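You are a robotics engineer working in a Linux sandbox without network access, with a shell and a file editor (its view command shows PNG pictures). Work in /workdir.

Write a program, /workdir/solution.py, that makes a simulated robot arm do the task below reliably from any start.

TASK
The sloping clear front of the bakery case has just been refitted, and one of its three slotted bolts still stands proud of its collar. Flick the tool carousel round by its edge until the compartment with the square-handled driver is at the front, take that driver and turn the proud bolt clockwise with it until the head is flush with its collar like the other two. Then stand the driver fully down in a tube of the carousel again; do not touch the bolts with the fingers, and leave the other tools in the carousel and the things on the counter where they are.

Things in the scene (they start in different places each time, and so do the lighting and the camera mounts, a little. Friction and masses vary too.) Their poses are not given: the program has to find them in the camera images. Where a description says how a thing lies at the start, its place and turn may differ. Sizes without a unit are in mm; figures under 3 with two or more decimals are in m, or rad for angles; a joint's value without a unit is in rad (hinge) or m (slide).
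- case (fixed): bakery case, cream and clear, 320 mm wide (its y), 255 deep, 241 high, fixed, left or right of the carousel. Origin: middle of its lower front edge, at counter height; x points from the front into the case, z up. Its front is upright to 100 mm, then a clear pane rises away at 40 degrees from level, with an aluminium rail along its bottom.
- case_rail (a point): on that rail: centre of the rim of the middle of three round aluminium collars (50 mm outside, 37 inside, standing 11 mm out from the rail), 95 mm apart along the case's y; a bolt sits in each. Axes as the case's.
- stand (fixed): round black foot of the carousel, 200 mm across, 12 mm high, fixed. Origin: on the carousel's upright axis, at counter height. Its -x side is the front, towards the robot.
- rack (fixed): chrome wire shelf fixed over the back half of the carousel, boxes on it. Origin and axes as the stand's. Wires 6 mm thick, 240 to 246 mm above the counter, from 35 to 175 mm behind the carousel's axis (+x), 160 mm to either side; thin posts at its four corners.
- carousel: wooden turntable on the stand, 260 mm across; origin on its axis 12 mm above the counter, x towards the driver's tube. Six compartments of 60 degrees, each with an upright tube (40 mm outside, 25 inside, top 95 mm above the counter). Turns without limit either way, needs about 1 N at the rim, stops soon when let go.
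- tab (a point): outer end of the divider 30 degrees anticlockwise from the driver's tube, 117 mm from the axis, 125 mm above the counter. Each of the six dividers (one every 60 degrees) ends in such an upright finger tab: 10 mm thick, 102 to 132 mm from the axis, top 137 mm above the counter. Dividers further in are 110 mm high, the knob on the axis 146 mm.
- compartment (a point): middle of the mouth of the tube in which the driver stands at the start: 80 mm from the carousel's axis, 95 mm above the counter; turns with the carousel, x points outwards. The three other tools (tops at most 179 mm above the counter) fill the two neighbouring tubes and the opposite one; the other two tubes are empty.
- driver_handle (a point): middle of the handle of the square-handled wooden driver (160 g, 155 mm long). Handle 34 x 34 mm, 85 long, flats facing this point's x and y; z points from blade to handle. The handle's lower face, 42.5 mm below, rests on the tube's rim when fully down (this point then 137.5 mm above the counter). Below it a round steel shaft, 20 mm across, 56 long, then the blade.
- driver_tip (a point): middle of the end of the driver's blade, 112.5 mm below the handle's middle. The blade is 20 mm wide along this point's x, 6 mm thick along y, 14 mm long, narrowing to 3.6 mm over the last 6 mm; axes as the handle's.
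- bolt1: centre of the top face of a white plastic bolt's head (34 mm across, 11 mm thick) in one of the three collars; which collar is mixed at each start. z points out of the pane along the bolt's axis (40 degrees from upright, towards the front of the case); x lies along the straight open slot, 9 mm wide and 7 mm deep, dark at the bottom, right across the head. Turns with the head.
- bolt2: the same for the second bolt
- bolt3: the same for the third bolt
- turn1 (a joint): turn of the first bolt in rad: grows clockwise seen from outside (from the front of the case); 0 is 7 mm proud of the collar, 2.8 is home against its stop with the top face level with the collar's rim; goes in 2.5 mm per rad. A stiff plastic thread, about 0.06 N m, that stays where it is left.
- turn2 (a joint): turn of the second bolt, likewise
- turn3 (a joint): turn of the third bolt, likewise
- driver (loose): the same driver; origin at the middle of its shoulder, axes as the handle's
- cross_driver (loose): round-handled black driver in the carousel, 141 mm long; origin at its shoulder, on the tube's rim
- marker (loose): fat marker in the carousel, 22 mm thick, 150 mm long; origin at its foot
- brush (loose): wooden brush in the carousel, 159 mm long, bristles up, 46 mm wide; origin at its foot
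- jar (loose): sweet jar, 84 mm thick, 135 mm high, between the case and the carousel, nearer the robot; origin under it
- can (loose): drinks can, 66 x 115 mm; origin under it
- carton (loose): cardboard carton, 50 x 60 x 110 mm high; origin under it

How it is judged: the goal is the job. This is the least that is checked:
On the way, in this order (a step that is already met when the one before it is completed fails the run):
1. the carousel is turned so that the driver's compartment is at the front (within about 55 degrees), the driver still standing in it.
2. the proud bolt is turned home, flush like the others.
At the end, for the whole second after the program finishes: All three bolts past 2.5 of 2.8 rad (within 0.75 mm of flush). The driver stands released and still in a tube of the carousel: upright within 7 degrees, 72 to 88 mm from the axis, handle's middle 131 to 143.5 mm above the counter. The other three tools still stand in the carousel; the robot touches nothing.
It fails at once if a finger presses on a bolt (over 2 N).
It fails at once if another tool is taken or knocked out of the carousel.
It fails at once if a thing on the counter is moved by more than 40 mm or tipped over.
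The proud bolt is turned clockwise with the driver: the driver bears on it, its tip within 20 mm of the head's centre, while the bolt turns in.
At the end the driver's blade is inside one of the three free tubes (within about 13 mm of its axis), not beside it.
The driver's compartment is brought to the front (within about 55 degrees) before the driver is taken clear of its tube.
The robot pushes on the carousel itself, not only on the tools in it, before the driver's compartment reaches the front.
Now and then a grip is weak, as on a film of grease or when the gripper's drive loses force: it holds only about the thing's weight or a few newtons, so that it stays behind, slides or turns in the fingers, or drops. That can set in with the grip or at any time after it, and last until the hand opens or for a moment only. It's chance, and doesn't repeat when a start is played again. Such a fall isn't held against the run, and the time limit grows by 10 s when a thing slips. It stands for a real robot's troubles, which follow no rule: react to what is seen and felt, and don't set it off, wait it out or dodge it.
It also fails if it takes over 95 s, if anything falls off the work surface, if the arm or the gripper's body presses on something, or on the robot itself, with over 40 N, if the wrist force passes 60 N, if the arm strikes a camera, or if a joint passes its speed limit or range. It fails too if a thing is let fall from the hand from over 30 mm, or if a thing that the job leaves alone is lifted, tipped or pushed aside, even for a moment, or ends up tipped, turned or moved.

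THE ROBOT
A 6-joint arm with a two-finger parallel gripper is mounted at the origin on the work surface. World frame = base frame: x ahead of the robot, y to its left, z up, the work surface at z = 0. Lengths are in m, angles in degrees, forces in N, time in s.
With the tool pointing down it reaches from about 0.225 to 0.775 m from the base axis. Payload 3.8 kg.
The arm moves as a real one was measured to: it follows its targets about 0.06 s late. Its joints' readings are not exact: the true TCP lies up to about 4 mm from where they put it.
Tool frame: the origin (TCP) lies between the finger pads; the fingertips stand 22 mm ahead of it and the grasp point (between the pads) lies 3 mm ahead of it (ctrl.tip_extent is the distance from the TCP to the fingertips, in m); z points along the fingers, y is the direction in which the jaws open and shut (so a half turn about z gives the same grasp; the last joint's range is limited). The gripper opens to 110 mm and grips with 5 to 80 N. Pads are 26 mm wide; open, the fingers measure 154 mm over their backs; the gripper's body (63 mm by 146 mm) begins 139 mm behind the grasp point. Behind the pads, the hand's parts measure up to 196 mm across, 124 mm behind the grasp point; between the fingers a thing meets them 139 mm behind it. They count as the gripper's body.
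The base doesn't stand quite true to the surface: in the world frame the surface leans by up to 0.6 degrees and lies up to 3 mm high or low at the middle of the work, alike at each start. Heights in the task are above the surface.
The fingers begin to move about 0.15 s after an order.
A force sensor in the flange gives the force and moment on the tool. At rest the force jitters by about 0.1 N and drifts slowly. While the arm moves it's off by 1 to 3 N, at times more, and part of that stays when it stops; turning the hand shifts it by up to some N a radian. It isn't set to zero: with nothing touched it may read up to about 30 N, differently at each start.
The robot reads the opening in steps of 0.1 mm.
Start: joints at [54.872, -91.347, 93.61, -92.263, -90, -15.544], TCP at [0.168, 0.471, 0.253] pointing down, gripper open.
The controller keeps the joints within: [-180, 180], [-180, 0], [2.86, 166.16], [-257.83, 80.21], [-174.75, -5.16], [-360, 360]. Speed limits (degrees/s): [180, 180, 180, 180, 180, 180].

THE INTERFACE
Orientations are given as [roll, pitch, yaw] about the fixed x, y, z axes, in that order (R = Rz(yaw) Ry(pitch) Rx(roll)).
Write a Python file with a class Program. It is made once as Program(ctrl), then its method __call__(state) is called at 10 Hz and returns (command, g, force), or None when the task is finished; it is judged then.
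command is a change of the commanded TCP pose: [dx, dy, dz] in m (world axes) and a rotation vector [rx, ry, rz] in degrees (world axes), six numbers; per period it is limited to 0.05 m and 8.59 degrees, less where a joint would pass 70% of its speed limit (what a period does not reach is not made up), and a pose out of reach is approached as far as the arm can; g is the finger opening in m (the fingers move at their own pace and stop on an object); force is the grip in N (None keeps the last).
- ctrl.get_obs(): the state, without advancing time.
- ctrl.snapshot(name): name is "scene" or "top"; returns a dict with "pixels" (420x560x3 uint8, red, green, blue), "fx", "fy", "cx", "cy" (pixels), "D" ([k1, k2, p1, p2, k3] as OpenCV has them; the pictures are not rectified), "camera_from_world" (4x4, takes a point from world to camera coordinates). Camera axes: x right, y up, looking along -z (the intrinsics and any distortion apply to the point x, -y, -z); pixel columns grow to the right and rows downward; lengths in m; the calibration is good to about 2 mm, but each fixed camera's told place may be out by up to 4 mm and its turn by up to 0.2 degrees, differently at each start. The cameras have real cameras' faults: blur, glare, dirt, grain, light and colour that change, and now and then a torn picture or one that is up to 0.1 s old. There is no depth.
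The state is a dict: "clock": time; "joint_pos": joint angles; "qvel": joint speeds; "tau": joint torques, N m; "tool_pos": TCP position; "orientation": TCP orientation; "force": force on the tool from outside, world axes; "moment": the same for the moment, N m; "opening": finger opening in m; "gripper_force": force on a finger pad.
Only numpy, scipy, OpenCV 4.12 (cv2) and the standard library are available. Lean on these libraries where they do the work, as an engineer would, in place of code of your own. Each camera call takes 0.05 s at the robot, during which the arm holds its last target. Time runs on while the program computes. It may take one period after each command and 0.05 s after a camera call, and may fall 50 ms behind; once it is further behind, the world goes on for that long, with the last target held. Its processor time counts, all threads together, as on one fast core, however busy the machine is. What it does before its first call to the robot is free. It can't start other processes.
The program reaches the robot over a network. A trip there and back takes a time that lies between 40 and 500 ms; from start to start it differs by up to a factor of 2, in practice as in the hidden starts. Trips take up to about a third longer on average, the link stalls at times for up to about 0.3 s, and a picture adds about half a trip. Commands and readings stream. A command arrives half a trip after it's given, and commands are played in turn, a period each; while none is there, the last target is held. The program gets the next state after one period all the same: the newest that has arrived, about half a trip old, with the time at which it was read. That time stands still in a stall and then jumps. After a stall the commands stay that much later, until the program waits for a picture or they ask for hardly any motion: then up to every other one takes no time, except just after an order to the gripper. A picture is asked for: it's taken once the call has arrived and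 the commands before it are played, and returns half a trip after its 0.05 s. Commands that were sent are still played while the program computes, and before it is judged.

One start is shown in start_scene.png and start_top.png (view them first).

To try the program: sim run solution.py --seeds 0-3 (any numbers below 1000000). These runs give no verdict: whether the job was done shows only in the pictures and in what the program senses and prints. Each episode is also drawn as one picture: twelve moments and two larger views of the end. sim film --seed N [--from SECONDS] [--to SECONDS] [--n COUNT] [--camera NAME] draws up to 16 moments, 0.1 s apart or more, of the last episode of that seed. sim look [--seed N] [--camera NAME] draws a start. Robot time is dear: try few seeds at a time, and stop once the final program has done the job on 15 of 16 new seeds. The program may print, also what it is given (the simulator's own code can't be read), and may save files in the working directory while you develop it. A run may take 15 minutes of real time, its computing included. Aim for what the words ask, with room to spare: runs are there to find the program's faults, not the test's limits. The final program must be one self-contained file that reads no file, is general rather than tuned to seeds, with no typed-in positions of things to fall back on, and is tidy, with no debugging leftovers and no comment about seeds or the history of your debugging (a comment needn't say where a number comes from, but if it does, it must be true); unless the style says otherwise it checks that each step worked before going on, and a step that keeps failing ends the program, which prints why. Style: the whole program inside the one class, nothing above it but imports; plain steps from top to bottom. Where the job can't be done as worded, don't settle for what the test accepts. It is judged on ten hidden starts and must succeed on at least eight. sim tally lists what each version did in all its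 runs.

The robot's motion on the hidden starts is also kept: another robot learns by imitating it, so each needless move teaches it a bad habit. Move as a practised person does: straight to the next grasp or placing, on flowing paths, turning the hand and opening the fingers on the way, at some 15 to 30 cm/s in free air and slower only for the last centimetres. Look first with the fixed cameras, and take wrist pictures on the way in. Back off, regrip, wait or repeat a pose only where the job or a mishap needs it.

View /workdir/start_scene.png

View /workdir/start_top.png

```bash
cd /workdir; ls -la; sim --help; sim run --help; sim look --help; sim film --help; nproc; python3 -V; python3 -c "import matplotlib"
```

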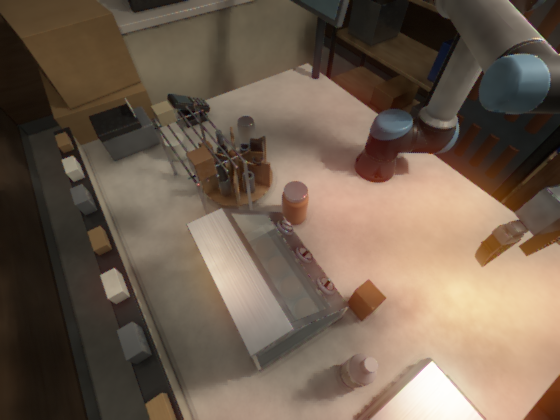

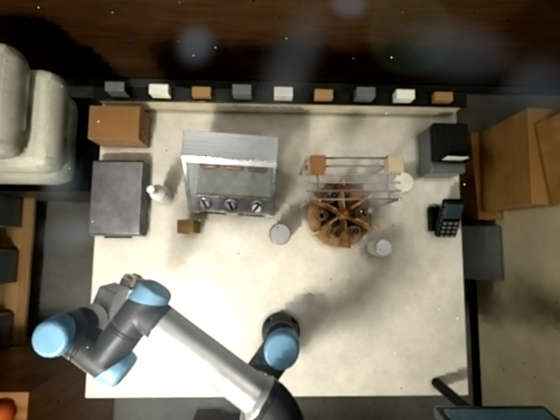

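```text
total 512
drwxr-xr-x  3 agent agent   4096 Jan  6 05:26 .
drwxr-xr-x 23 root  root    4096 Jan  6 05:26 ..
drwxr-xr-x  2 agent agent   4096 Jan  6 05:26 pics
-rw-r--r--  1 agent agent 250762 Jan  1  1970 start_scene.png
-rw-r--r--  1 agent agent 257951 Jan  1  1970 start_top.png
usage: sim [-h] {run,look,film,tally} ...

positional arguments:
  {run,look,film,tally}

options:
  -h, --help            show this help message and exit
usage: sim run [-h] [--seeds SEEDS] [--film] program

positional arguments:
  program

options:
  -h, --help     show this help message and exit
  --seeds SEEDS
  --film
usage: sim look [-h] [--seed SEED] [--camera CAMERA]

options:
  -h, --help       show this help message and exit
  --seed SEED
  --camera CAMERA
usage: sim film [-h] [--seed SEED] [--from START] [--to STOP] [--n N]
                [--camera CAMERA]

options:
  -h, --help       show this help message and exit
  --seed SEED
  --from START
  --to STOP
  --n N
  --camera CAMERA
4
Python 3.13.15
Traceback (most recent call last):
  File "<string>", line 1, in <module>
    import matplotlib
ModuleNotFoundError: No module named 'matplotlib'
```

```bash
cd /workdir; mkdir -p data; cat > grab.py <<'E'
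import numpy as np, pickle, time, os
class Program:
    def __init__(s, ctrl):
        s.c=ctrl; s.n=0
    def __call__(s, st):
        print({k:np.round(v,4) for k,v in st.items()}, s.c.tip_extent, [a for a in dir(s.c) if a[0]!='_'])
        out=[]
        for i in range(3):
            for nm in ('top','scene'):
                out.append((nm,s.c.snapshot(nm))); print(s.c.get_obs()['clock'])
        k=len(os.listdir('data'))
        pickle.dump(out,open(f'data/g{k}.pkl','wb'))
        for nm,o in out[:2]: print(nm,{k:v for k,v in o.items() if k!='pixels'})
        return None
E
time sim run grab.py --seeds 0; ls data pics; sim look --seed 1; sim tally
```

```text
seed 0: ran (2.07 s)
  peaks (forces smoothed over 0.04 s; joint_speed as a share of its limit): {'wrist_N': 0.03, 'joint_speed': 0.0}
  printed:
    {'clock': np.float64(0.0), 'joint_pos': array([ 54.8706, -91.3478,  93.6133, -92.2629, -90.0002, -15.5482]), 'qvel': array([ 0.0751, -0.0599, -0.1419, -0.0615, -0.1497,  0.0026]), 'tau': array([-7.19000e-02, -2.31778e+01, -2.45750e+01, -2.83490e+00,
           -2.60000e-03,  5.70000e-03]), 'tool_pos': array([0.1676, 0.4711, 0.2531]), 'orientation': array([ 1.799995e+02, -2.500000e-03, -1.095812e+02]), 'force': array([  9.5489,  18.4822, -30.9659]), 'moment': array([ 0.8039, -0.0882,  0.1962]), 'gripper_force': np.float64(0.0), 'opening': np.float64(0.1106)} 0.022 ['PlanningError', 'get_obs', 'snapshot', 'tip_extent']
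    0.1
    0.2333
    0.3583
    0.4917
    0.6167
    0.7417
    top {'fx': 305.9816666666667, 'fy': 305.795, 'cx': 280.67833333333334, 'cy': 213.79333333333335, 'D': array([0., 0., 0., 0., 0.]), 'camera_from_world': array([[ 0.01248377, -0.99991801, -0.00285254,  0.00891087],
           [ 0.99464763,  0.01212525,  0.10261126, -0.48288553],
           [-0.10256826, -0.00411825,  0.99471744, -1.21303222],
           [ 0.        ,  0.        ,  0.        ,  1.        ]])}
    scene {'fx': 287.7, 'fy': 287.7, 'cx': 279.5, 'cy': 209.5, 'D': array([-0.0076,  0.0103,  0.    ,  0.    ,  0.    ]), 'camera_from_world': array([[-0.83997083,  0.54256444,  0.00853427,  0.38594092],
           [-0.44622103, -0.69959516,  0.5580801 ,  0.16081466],
           [ 0.30876496,  0.46496283,  0.82974319, -1.11319541],
           [ 0.        ,  0.        ,  0.        ,  1.        ]])}
1 run
data:
g0.pkl

pics:
picture: /workdir/pics/look_1.png
version 1, grab.py: 1 runs, on seeds 0; peak wrist force 0 N, highest fall 0 mm, largest shift of a thing to be left alone 0 mm
The program as it stands hasn't run.

real	0m7.002s
user	0m0.020s
sys	0m0.008s
```

```bash
cd /workdir; sim run grab.py --seeds 1-11 | grep -v "^    {\|^   *\[" | cut -c1-150 | grep -v "top\|scene\|e-0"; ls data pics; python3 -c "
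import cv2;print(cv2.imread('pics/look_1.png').shape)"
```

View /workdir/pics/look_1.png

```text
seed 1: ran (2.2 s)
  peaks (forces smoothed over 0.04 s; joint_speed as a share of its limit): {'wrist_N': 0.03, 'joint_speed': 0.0}
  printed:
    0.1167
    0.2667
    0.4167
    0.5667
    0.7167
    0.8667
seed 2: ran (2.28 s)
  peaks (forces smoothed over 0.04 s; joint_speed as a share of its limit): {'wrist_N': 0.03, 'joint_speed': 0.0}
  printed:
    0.1333
    0.2917
    0.4583
    0.625
    0.7833
    0.95
            -1.19710915e+00],
             1.00000000e+00]])}
seed 3: ran (1.99 s)
  peaks (forces smoothed over 0.04 s; joint_speed as a share of its limit): {'wrist_N': 0.03, 'joint_speed': 0.0}
  printed:
    0.1
    0.2167
    0.3333
    0.45
    0.5583
    0.675
seed 4: ran (2.02 s)
  peaks (forces smoothed over 0.04 s; joint_speed as a share of its limit): {'wrist_N': 0.03, 'joint_speed': 0.0}
  printed:
    0.0917
    0.2167
    0.3333
    0.45
    0.5667
    0.6917
seed 5: ran (2.02 s)
  peaks (forces smoothed over 0.04 s; joint_speed as a share of its limit): {'wrist_N': 0.03, 'joint_speed': 0.0}
  printed:
    0.0917
    0.2167
    0.3333
    0.4583
    0.575
    0.7
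seed 6: ran (2.14 s)
  peaks (forces smoothed over 0.04 s; joint_speed as a share of its limit): {'wrist_N': 0.03, 'joint_speed': 0.0}
  printed:
    0.1167
    0.2583
    0.3917
    0.5333
    0.675
    0.8167
seed 7: ran (2.28 s)
  peaks (forces smoothed over 0.04 s; joint_speed as a share of its limit): {'wrist_N': 0.03, 'joint_speed': 0.0}
  printed:
    0.1333
    0.2917
    0.45
    0.6167
    0.775
    0.9417
seed 8: ran (2.12 s)
  peaks (forces smoothed over 0.04 s; joint_speed as a share of its limit): {'wrist_N': 0.03, 'joint_speed': 0.0}
  printed:
    0.1083
    0.25
    0.3833
    0.5167
    0.65
    0.7917
seed 9: ran (2.09 s)
  peaks (forces smoothed over 0.04 s; joint_speed as a share of its limit): {'wrist_N': 0.03, 'joint_speed': 0.0}
  printed:
    0.1083
    0.2417
    0.375
    0.5
    0.6333
    0.7667
seed 10: ran (2.1 s)
  peaks (forces smoothed over 0.04 s; joint_speed as a share of its limit): {'wrist_N': 0.03, 'joint_speed': 0.0}
  printed:
    0.1083
    0.2417
    0.375
    0.5083
    0.6417
    0.775
seed 11: ran (2.26 s)
  peaks (forces smoothed over 0.04 s; joint_speed as a share of its limit): {'wrist_N': 0.03, 'joint_speed': 0.0}
  printed:
    0.125
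    0.2833
    0.45
    0.6083
    0.7667
    0.925
            -1.10728260e+00],
             1.00000000e+00]])}
11 run
data:
g0.pkl
g1.pkl
g10.pkl
g11.pkl
g2.pkl
g3.pkl
g4.pkl
g5.pkl
g6.pkl
g7.pkl
g8.pkl
g9.pkl

pics:
look_1.png
(420, 560, 3)
```

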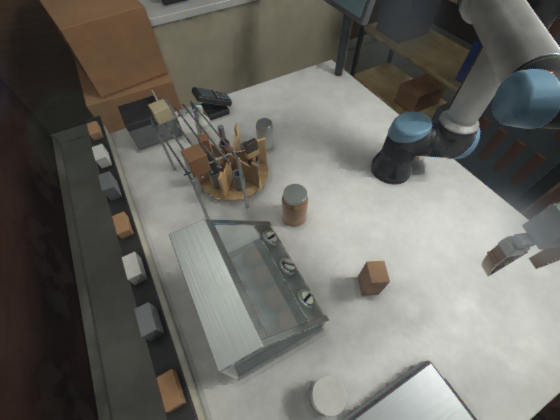

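```bash
cd /workdir; cat > util.py <<'E'
import numpy as np, cv2, pickle
def load(k):
    o=pickle.load(open(f'data/g{k}.pkl','rb'))
    return {n:[s for m,s in o if m==n] for n in ('top','scene')}
def proj(c,P):
    P=np.asarray(P,float); T=c['camera_from_world']; q=P@T[:3,:3].T+T[:3,3]
    x=q[...,0]/-q[...,2]; y=q[...,1]/q[...,2]; r=x*x+y*y; D=c['D']; f=1+D[0]*r+D[1]*r*r
    return np.stack([c['fx']*x*f+c['cx'],c['fy']*y*f+c['cy']],-1)
def ortho(c,img,z,x0,x1,y0,y1,res=0.001):
    X,Y=np.meshgrid(np.arange(x1,x0,-res),np.arange(y1,y0,-res),indexing='ij')
    uv=proj(c,np.stack([X,Y,0*X+z],-1)).astype(np.float32)
    return cv2.remap(img,uv[...,0],uv[...,1],cv2.INTER_CUBIC)
def save(n,im): cv2.imwrite(n,np.ascontiguousarray(np.clip(im,0,255).astype(np.uint8)[...,::-1]))
def grid(L,n):
    L=list(L)
    while len(L)%n: L.append(L[0]*0)
    return np.vstack([np.hstack(L[i:i+n]) for i in range(0,len(L),n)])
E
python3 -c "
from util import *
T=[];S=[]
for k in range(12):
    d=load(k)
    c=d['top'][0]; print(np.linalg.inv(c['camera_from_world'])[:3,3],np.linalg.inv(d['scene'][0]['camera_from_world'])[:3,3])
    T.append(ortho(c,c['pixels'],0.1,0.25,0.8,-0.5,0.5,0.0015)); S.append(d['scene'][0]['pixels'])
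save('t.png',grid(T,3)); save('s.png',grid(S,3))
"
```

View /workdir/t.png

View /workdir/s.png

```text
[0.3557711  0.00976968 1.25619922] [0.73965373 0.42070182 0.83062513]
[0.35755623 0.029733   1.2397208 ] [0.72294633 0.44085953 0.83307889]
[0.37266016 0.00204261 1.26356887] [0.75452271 0.43527294 0.82084343]
[ 0.38334895 -0.00298573  1.27093719] [0.72933196 0.44546297 0.82667838]
[0.35361893 0.0020334  1.23867283] [0.71280577 0.44533717 0.82727529]
[0.36048911 0.01007065 1.27109437] [0.75087398 0.43906351 0.82762615]
[0.35304327 0.01384623 1.23673721] [0.74125382 0.44696423 0.83593387]
[0.34435297 0.01022852 1.24706093] [0.71336292 0.42728841 0.80832991]
[0.3569777  0.02460431 1.2717073 ] [0.7377127  0.45804811 0.82552961]
[0.37003649 0.00343177 1.25554214] [0.71210326 0.43965735 0.83499655]
[0.35277359 0.00382377 1.26007924] [0.75040226 0.43222215 0.8086705 ]
[0.37105717 0.00984178 1.27515462] [0.72152272 0.43558399 0.84150533]
```

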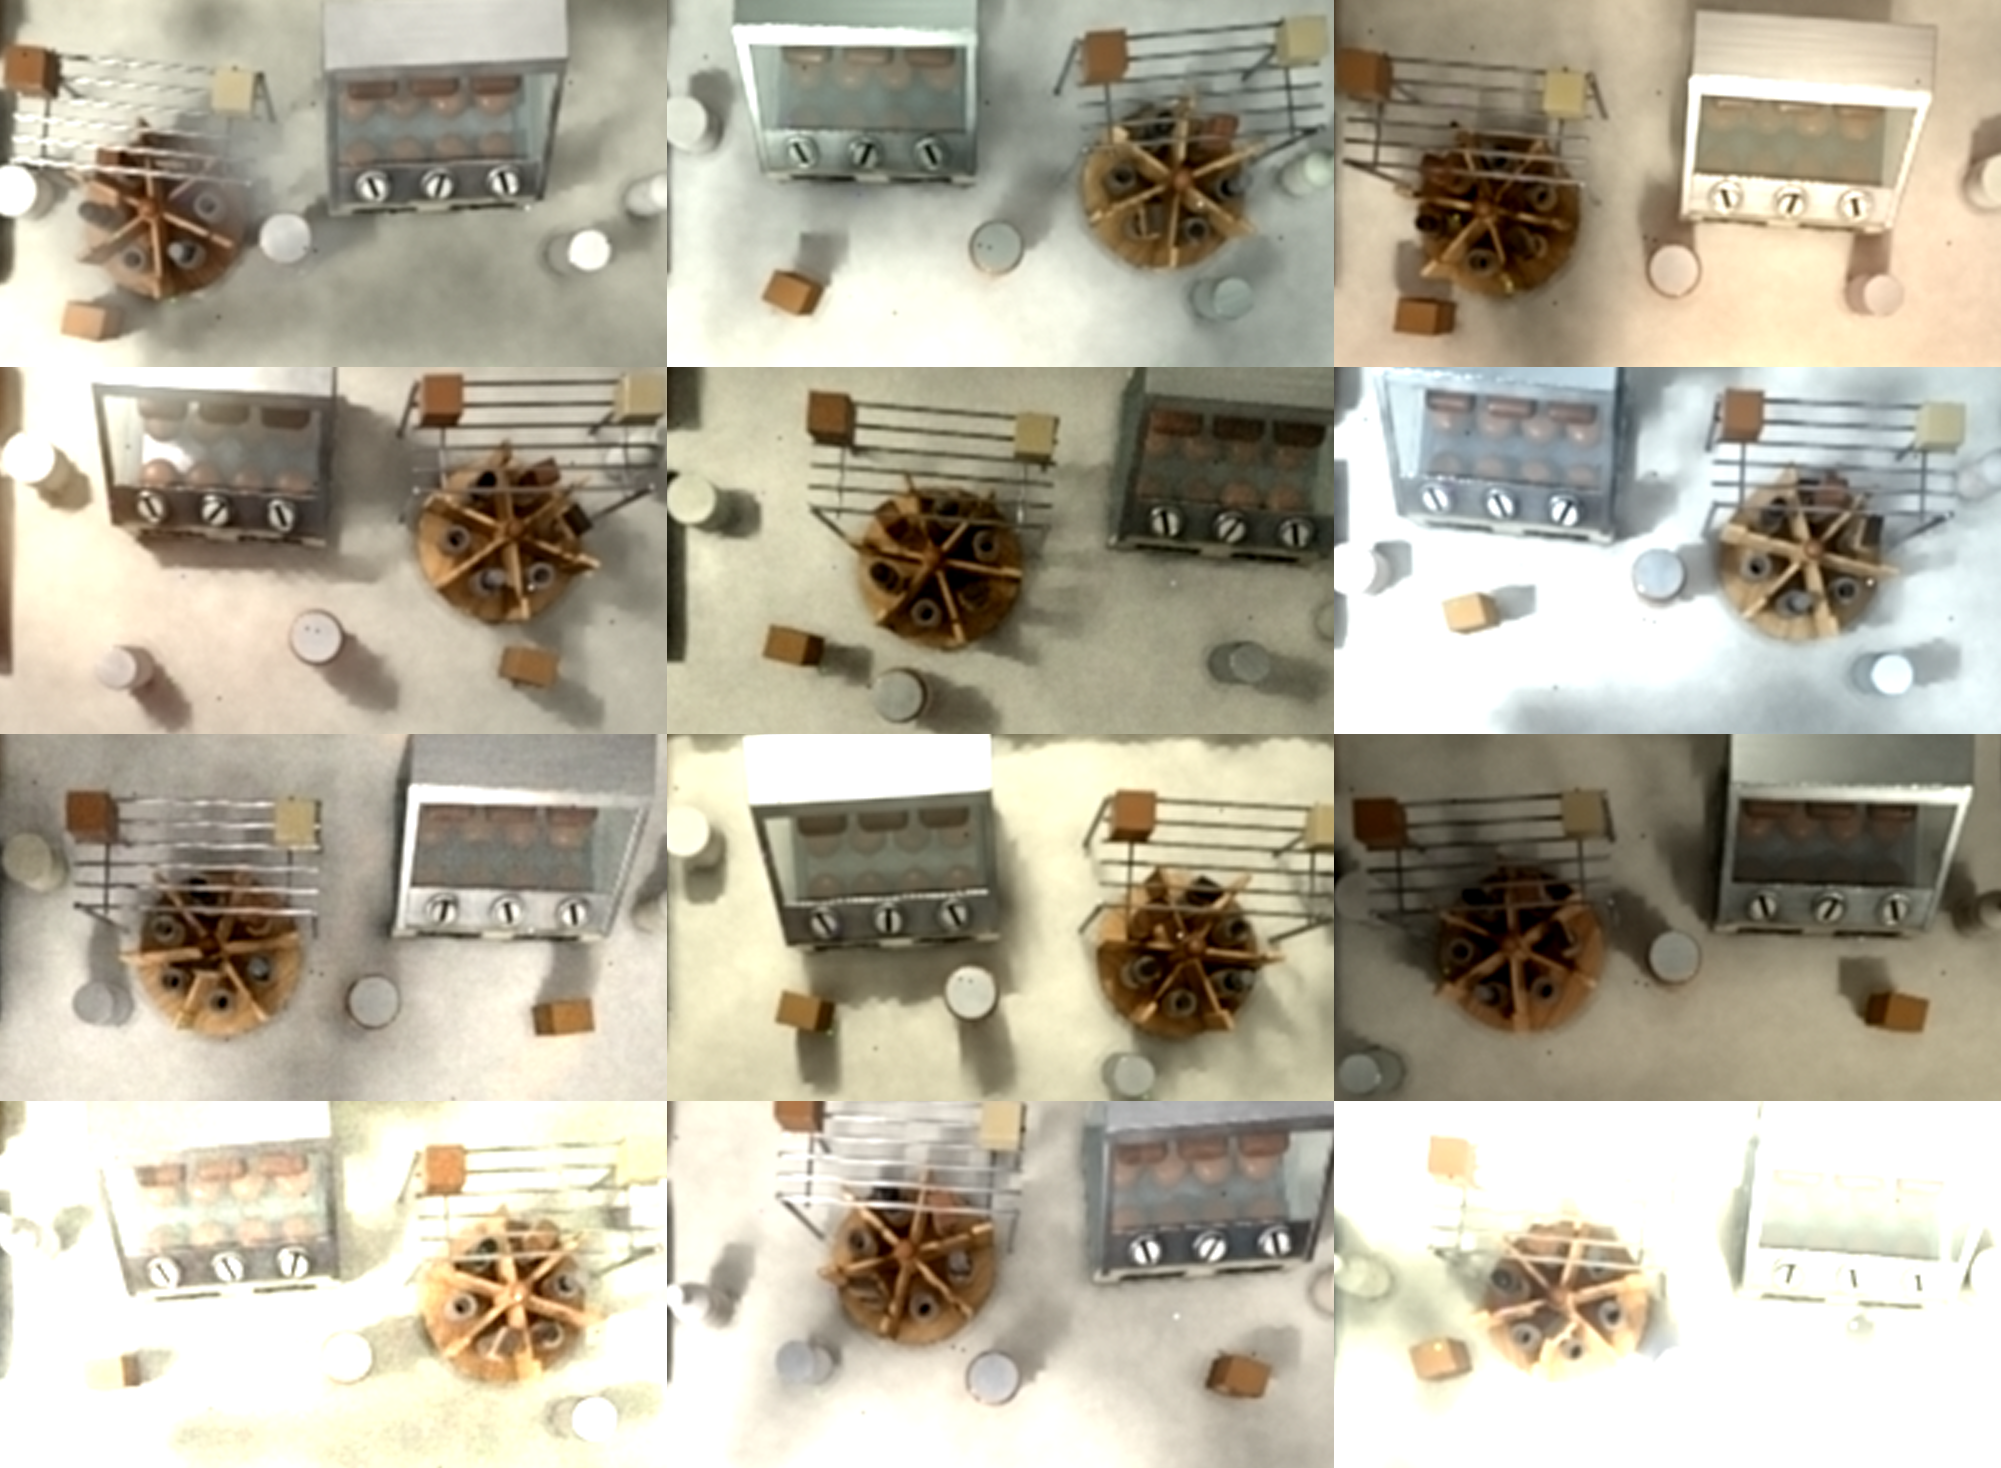

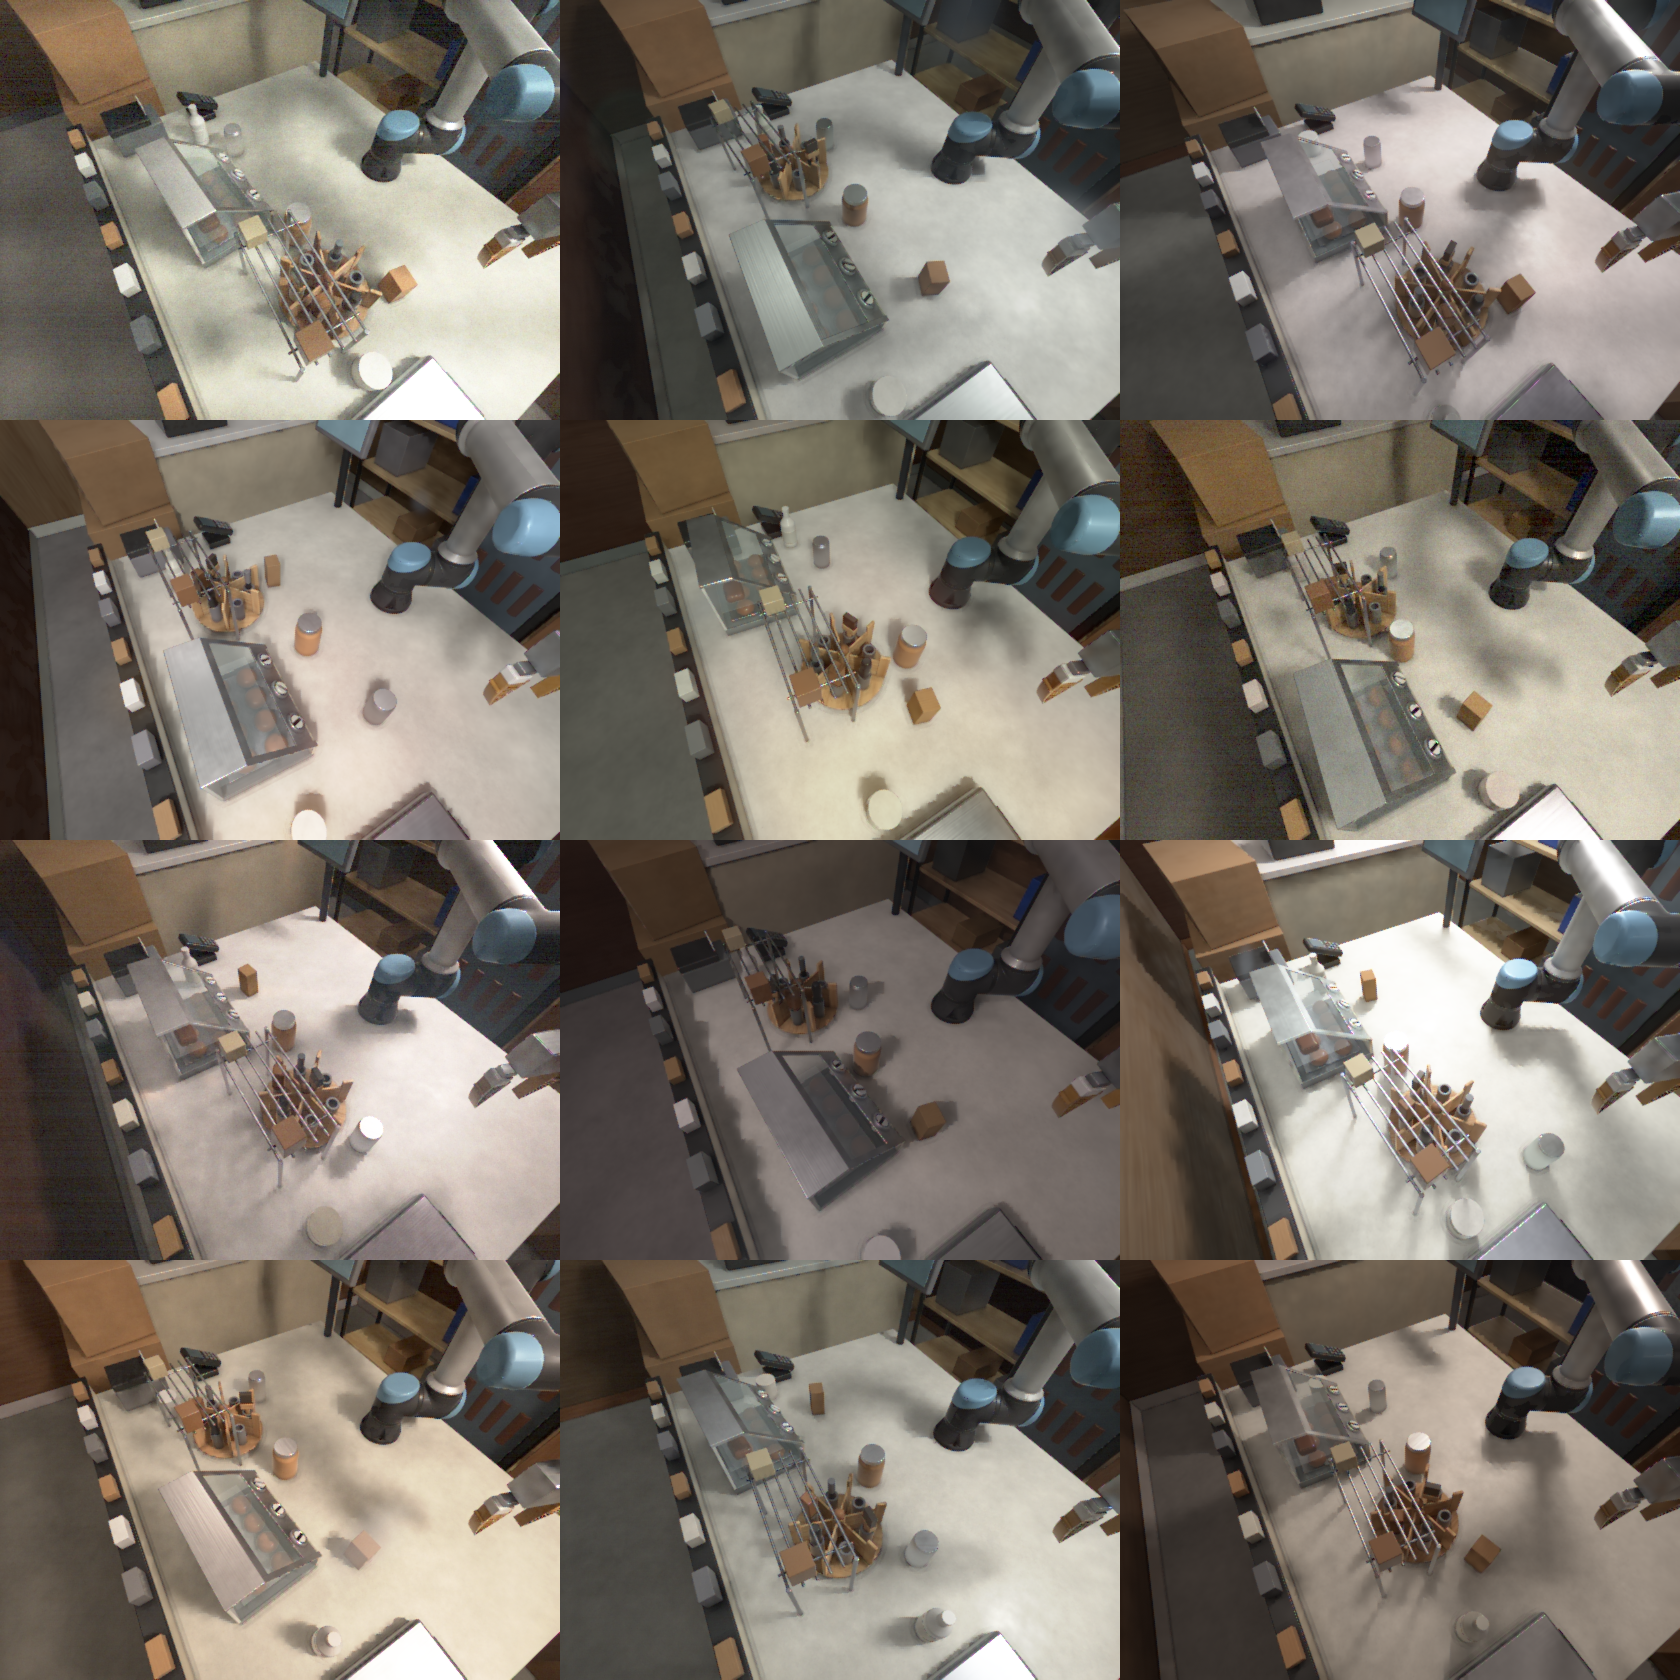

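```bash
cd /workdir; python3 -c "
from util import *
C=[(150,210),(1180-667,180),(1487-1334,212),(513,530-367),(935-667,560-367),(1808-1334,548-367),(210,945-734),(1192-667,950-734),(1515-1334,945-734),(516,1295-1101),(907-667,1250-1101),(1565-1334,1297-1101)]
B=[(438,185),(866-667,152),(1790-1334,202),(215,510-367),(1230-667,525-367),(1500-1334,503-367),(508,911-734),(889-667,918-734),(1829-1334,906-734),(228,1268-1101),(1211-667,1247-1101),(1852-1334,1277-1101)]
T=[];S=[]
def crop(c,im,P,w,h,s):
    u,v=proj(c,P); M=np.array([[1/s,0,u-w/2/s],[0,1/s,v-h/2/s]])
    o=cv2.warpAffine(im,M,(w,h),flags=cv2.INTER_CUBIC|cv2.WARP_INVERSE_MAP)
    return o/np.percentile(o,99)*255
for k in range(12):
    d=load(k)
    for n in ('top','scene'):
        c=d[n][0]; im=np.mean([s['pixels'] for s in d[n]],0).astype(np.float32)
        T.append(crop(c,im,[0.8-C[k][1]*.0015,0.5-C[k][0]*.0015,0.1],500,500,5 if n=='top' else 4))
        S.append(crop(c,im,[0.8-B[k][1]*.0015,0.5-B[k][0]*.0015,0.1],*((600,330,7) if n=='top' else (330,330,4))))
save('t.png',grid(T[:12],4));save('t2.png',grid(T[12:],4)); save('s.png',grid(S,4))
"
```

View /workdir/t.png

View /workdir/t2.png

View /workdir/s.png

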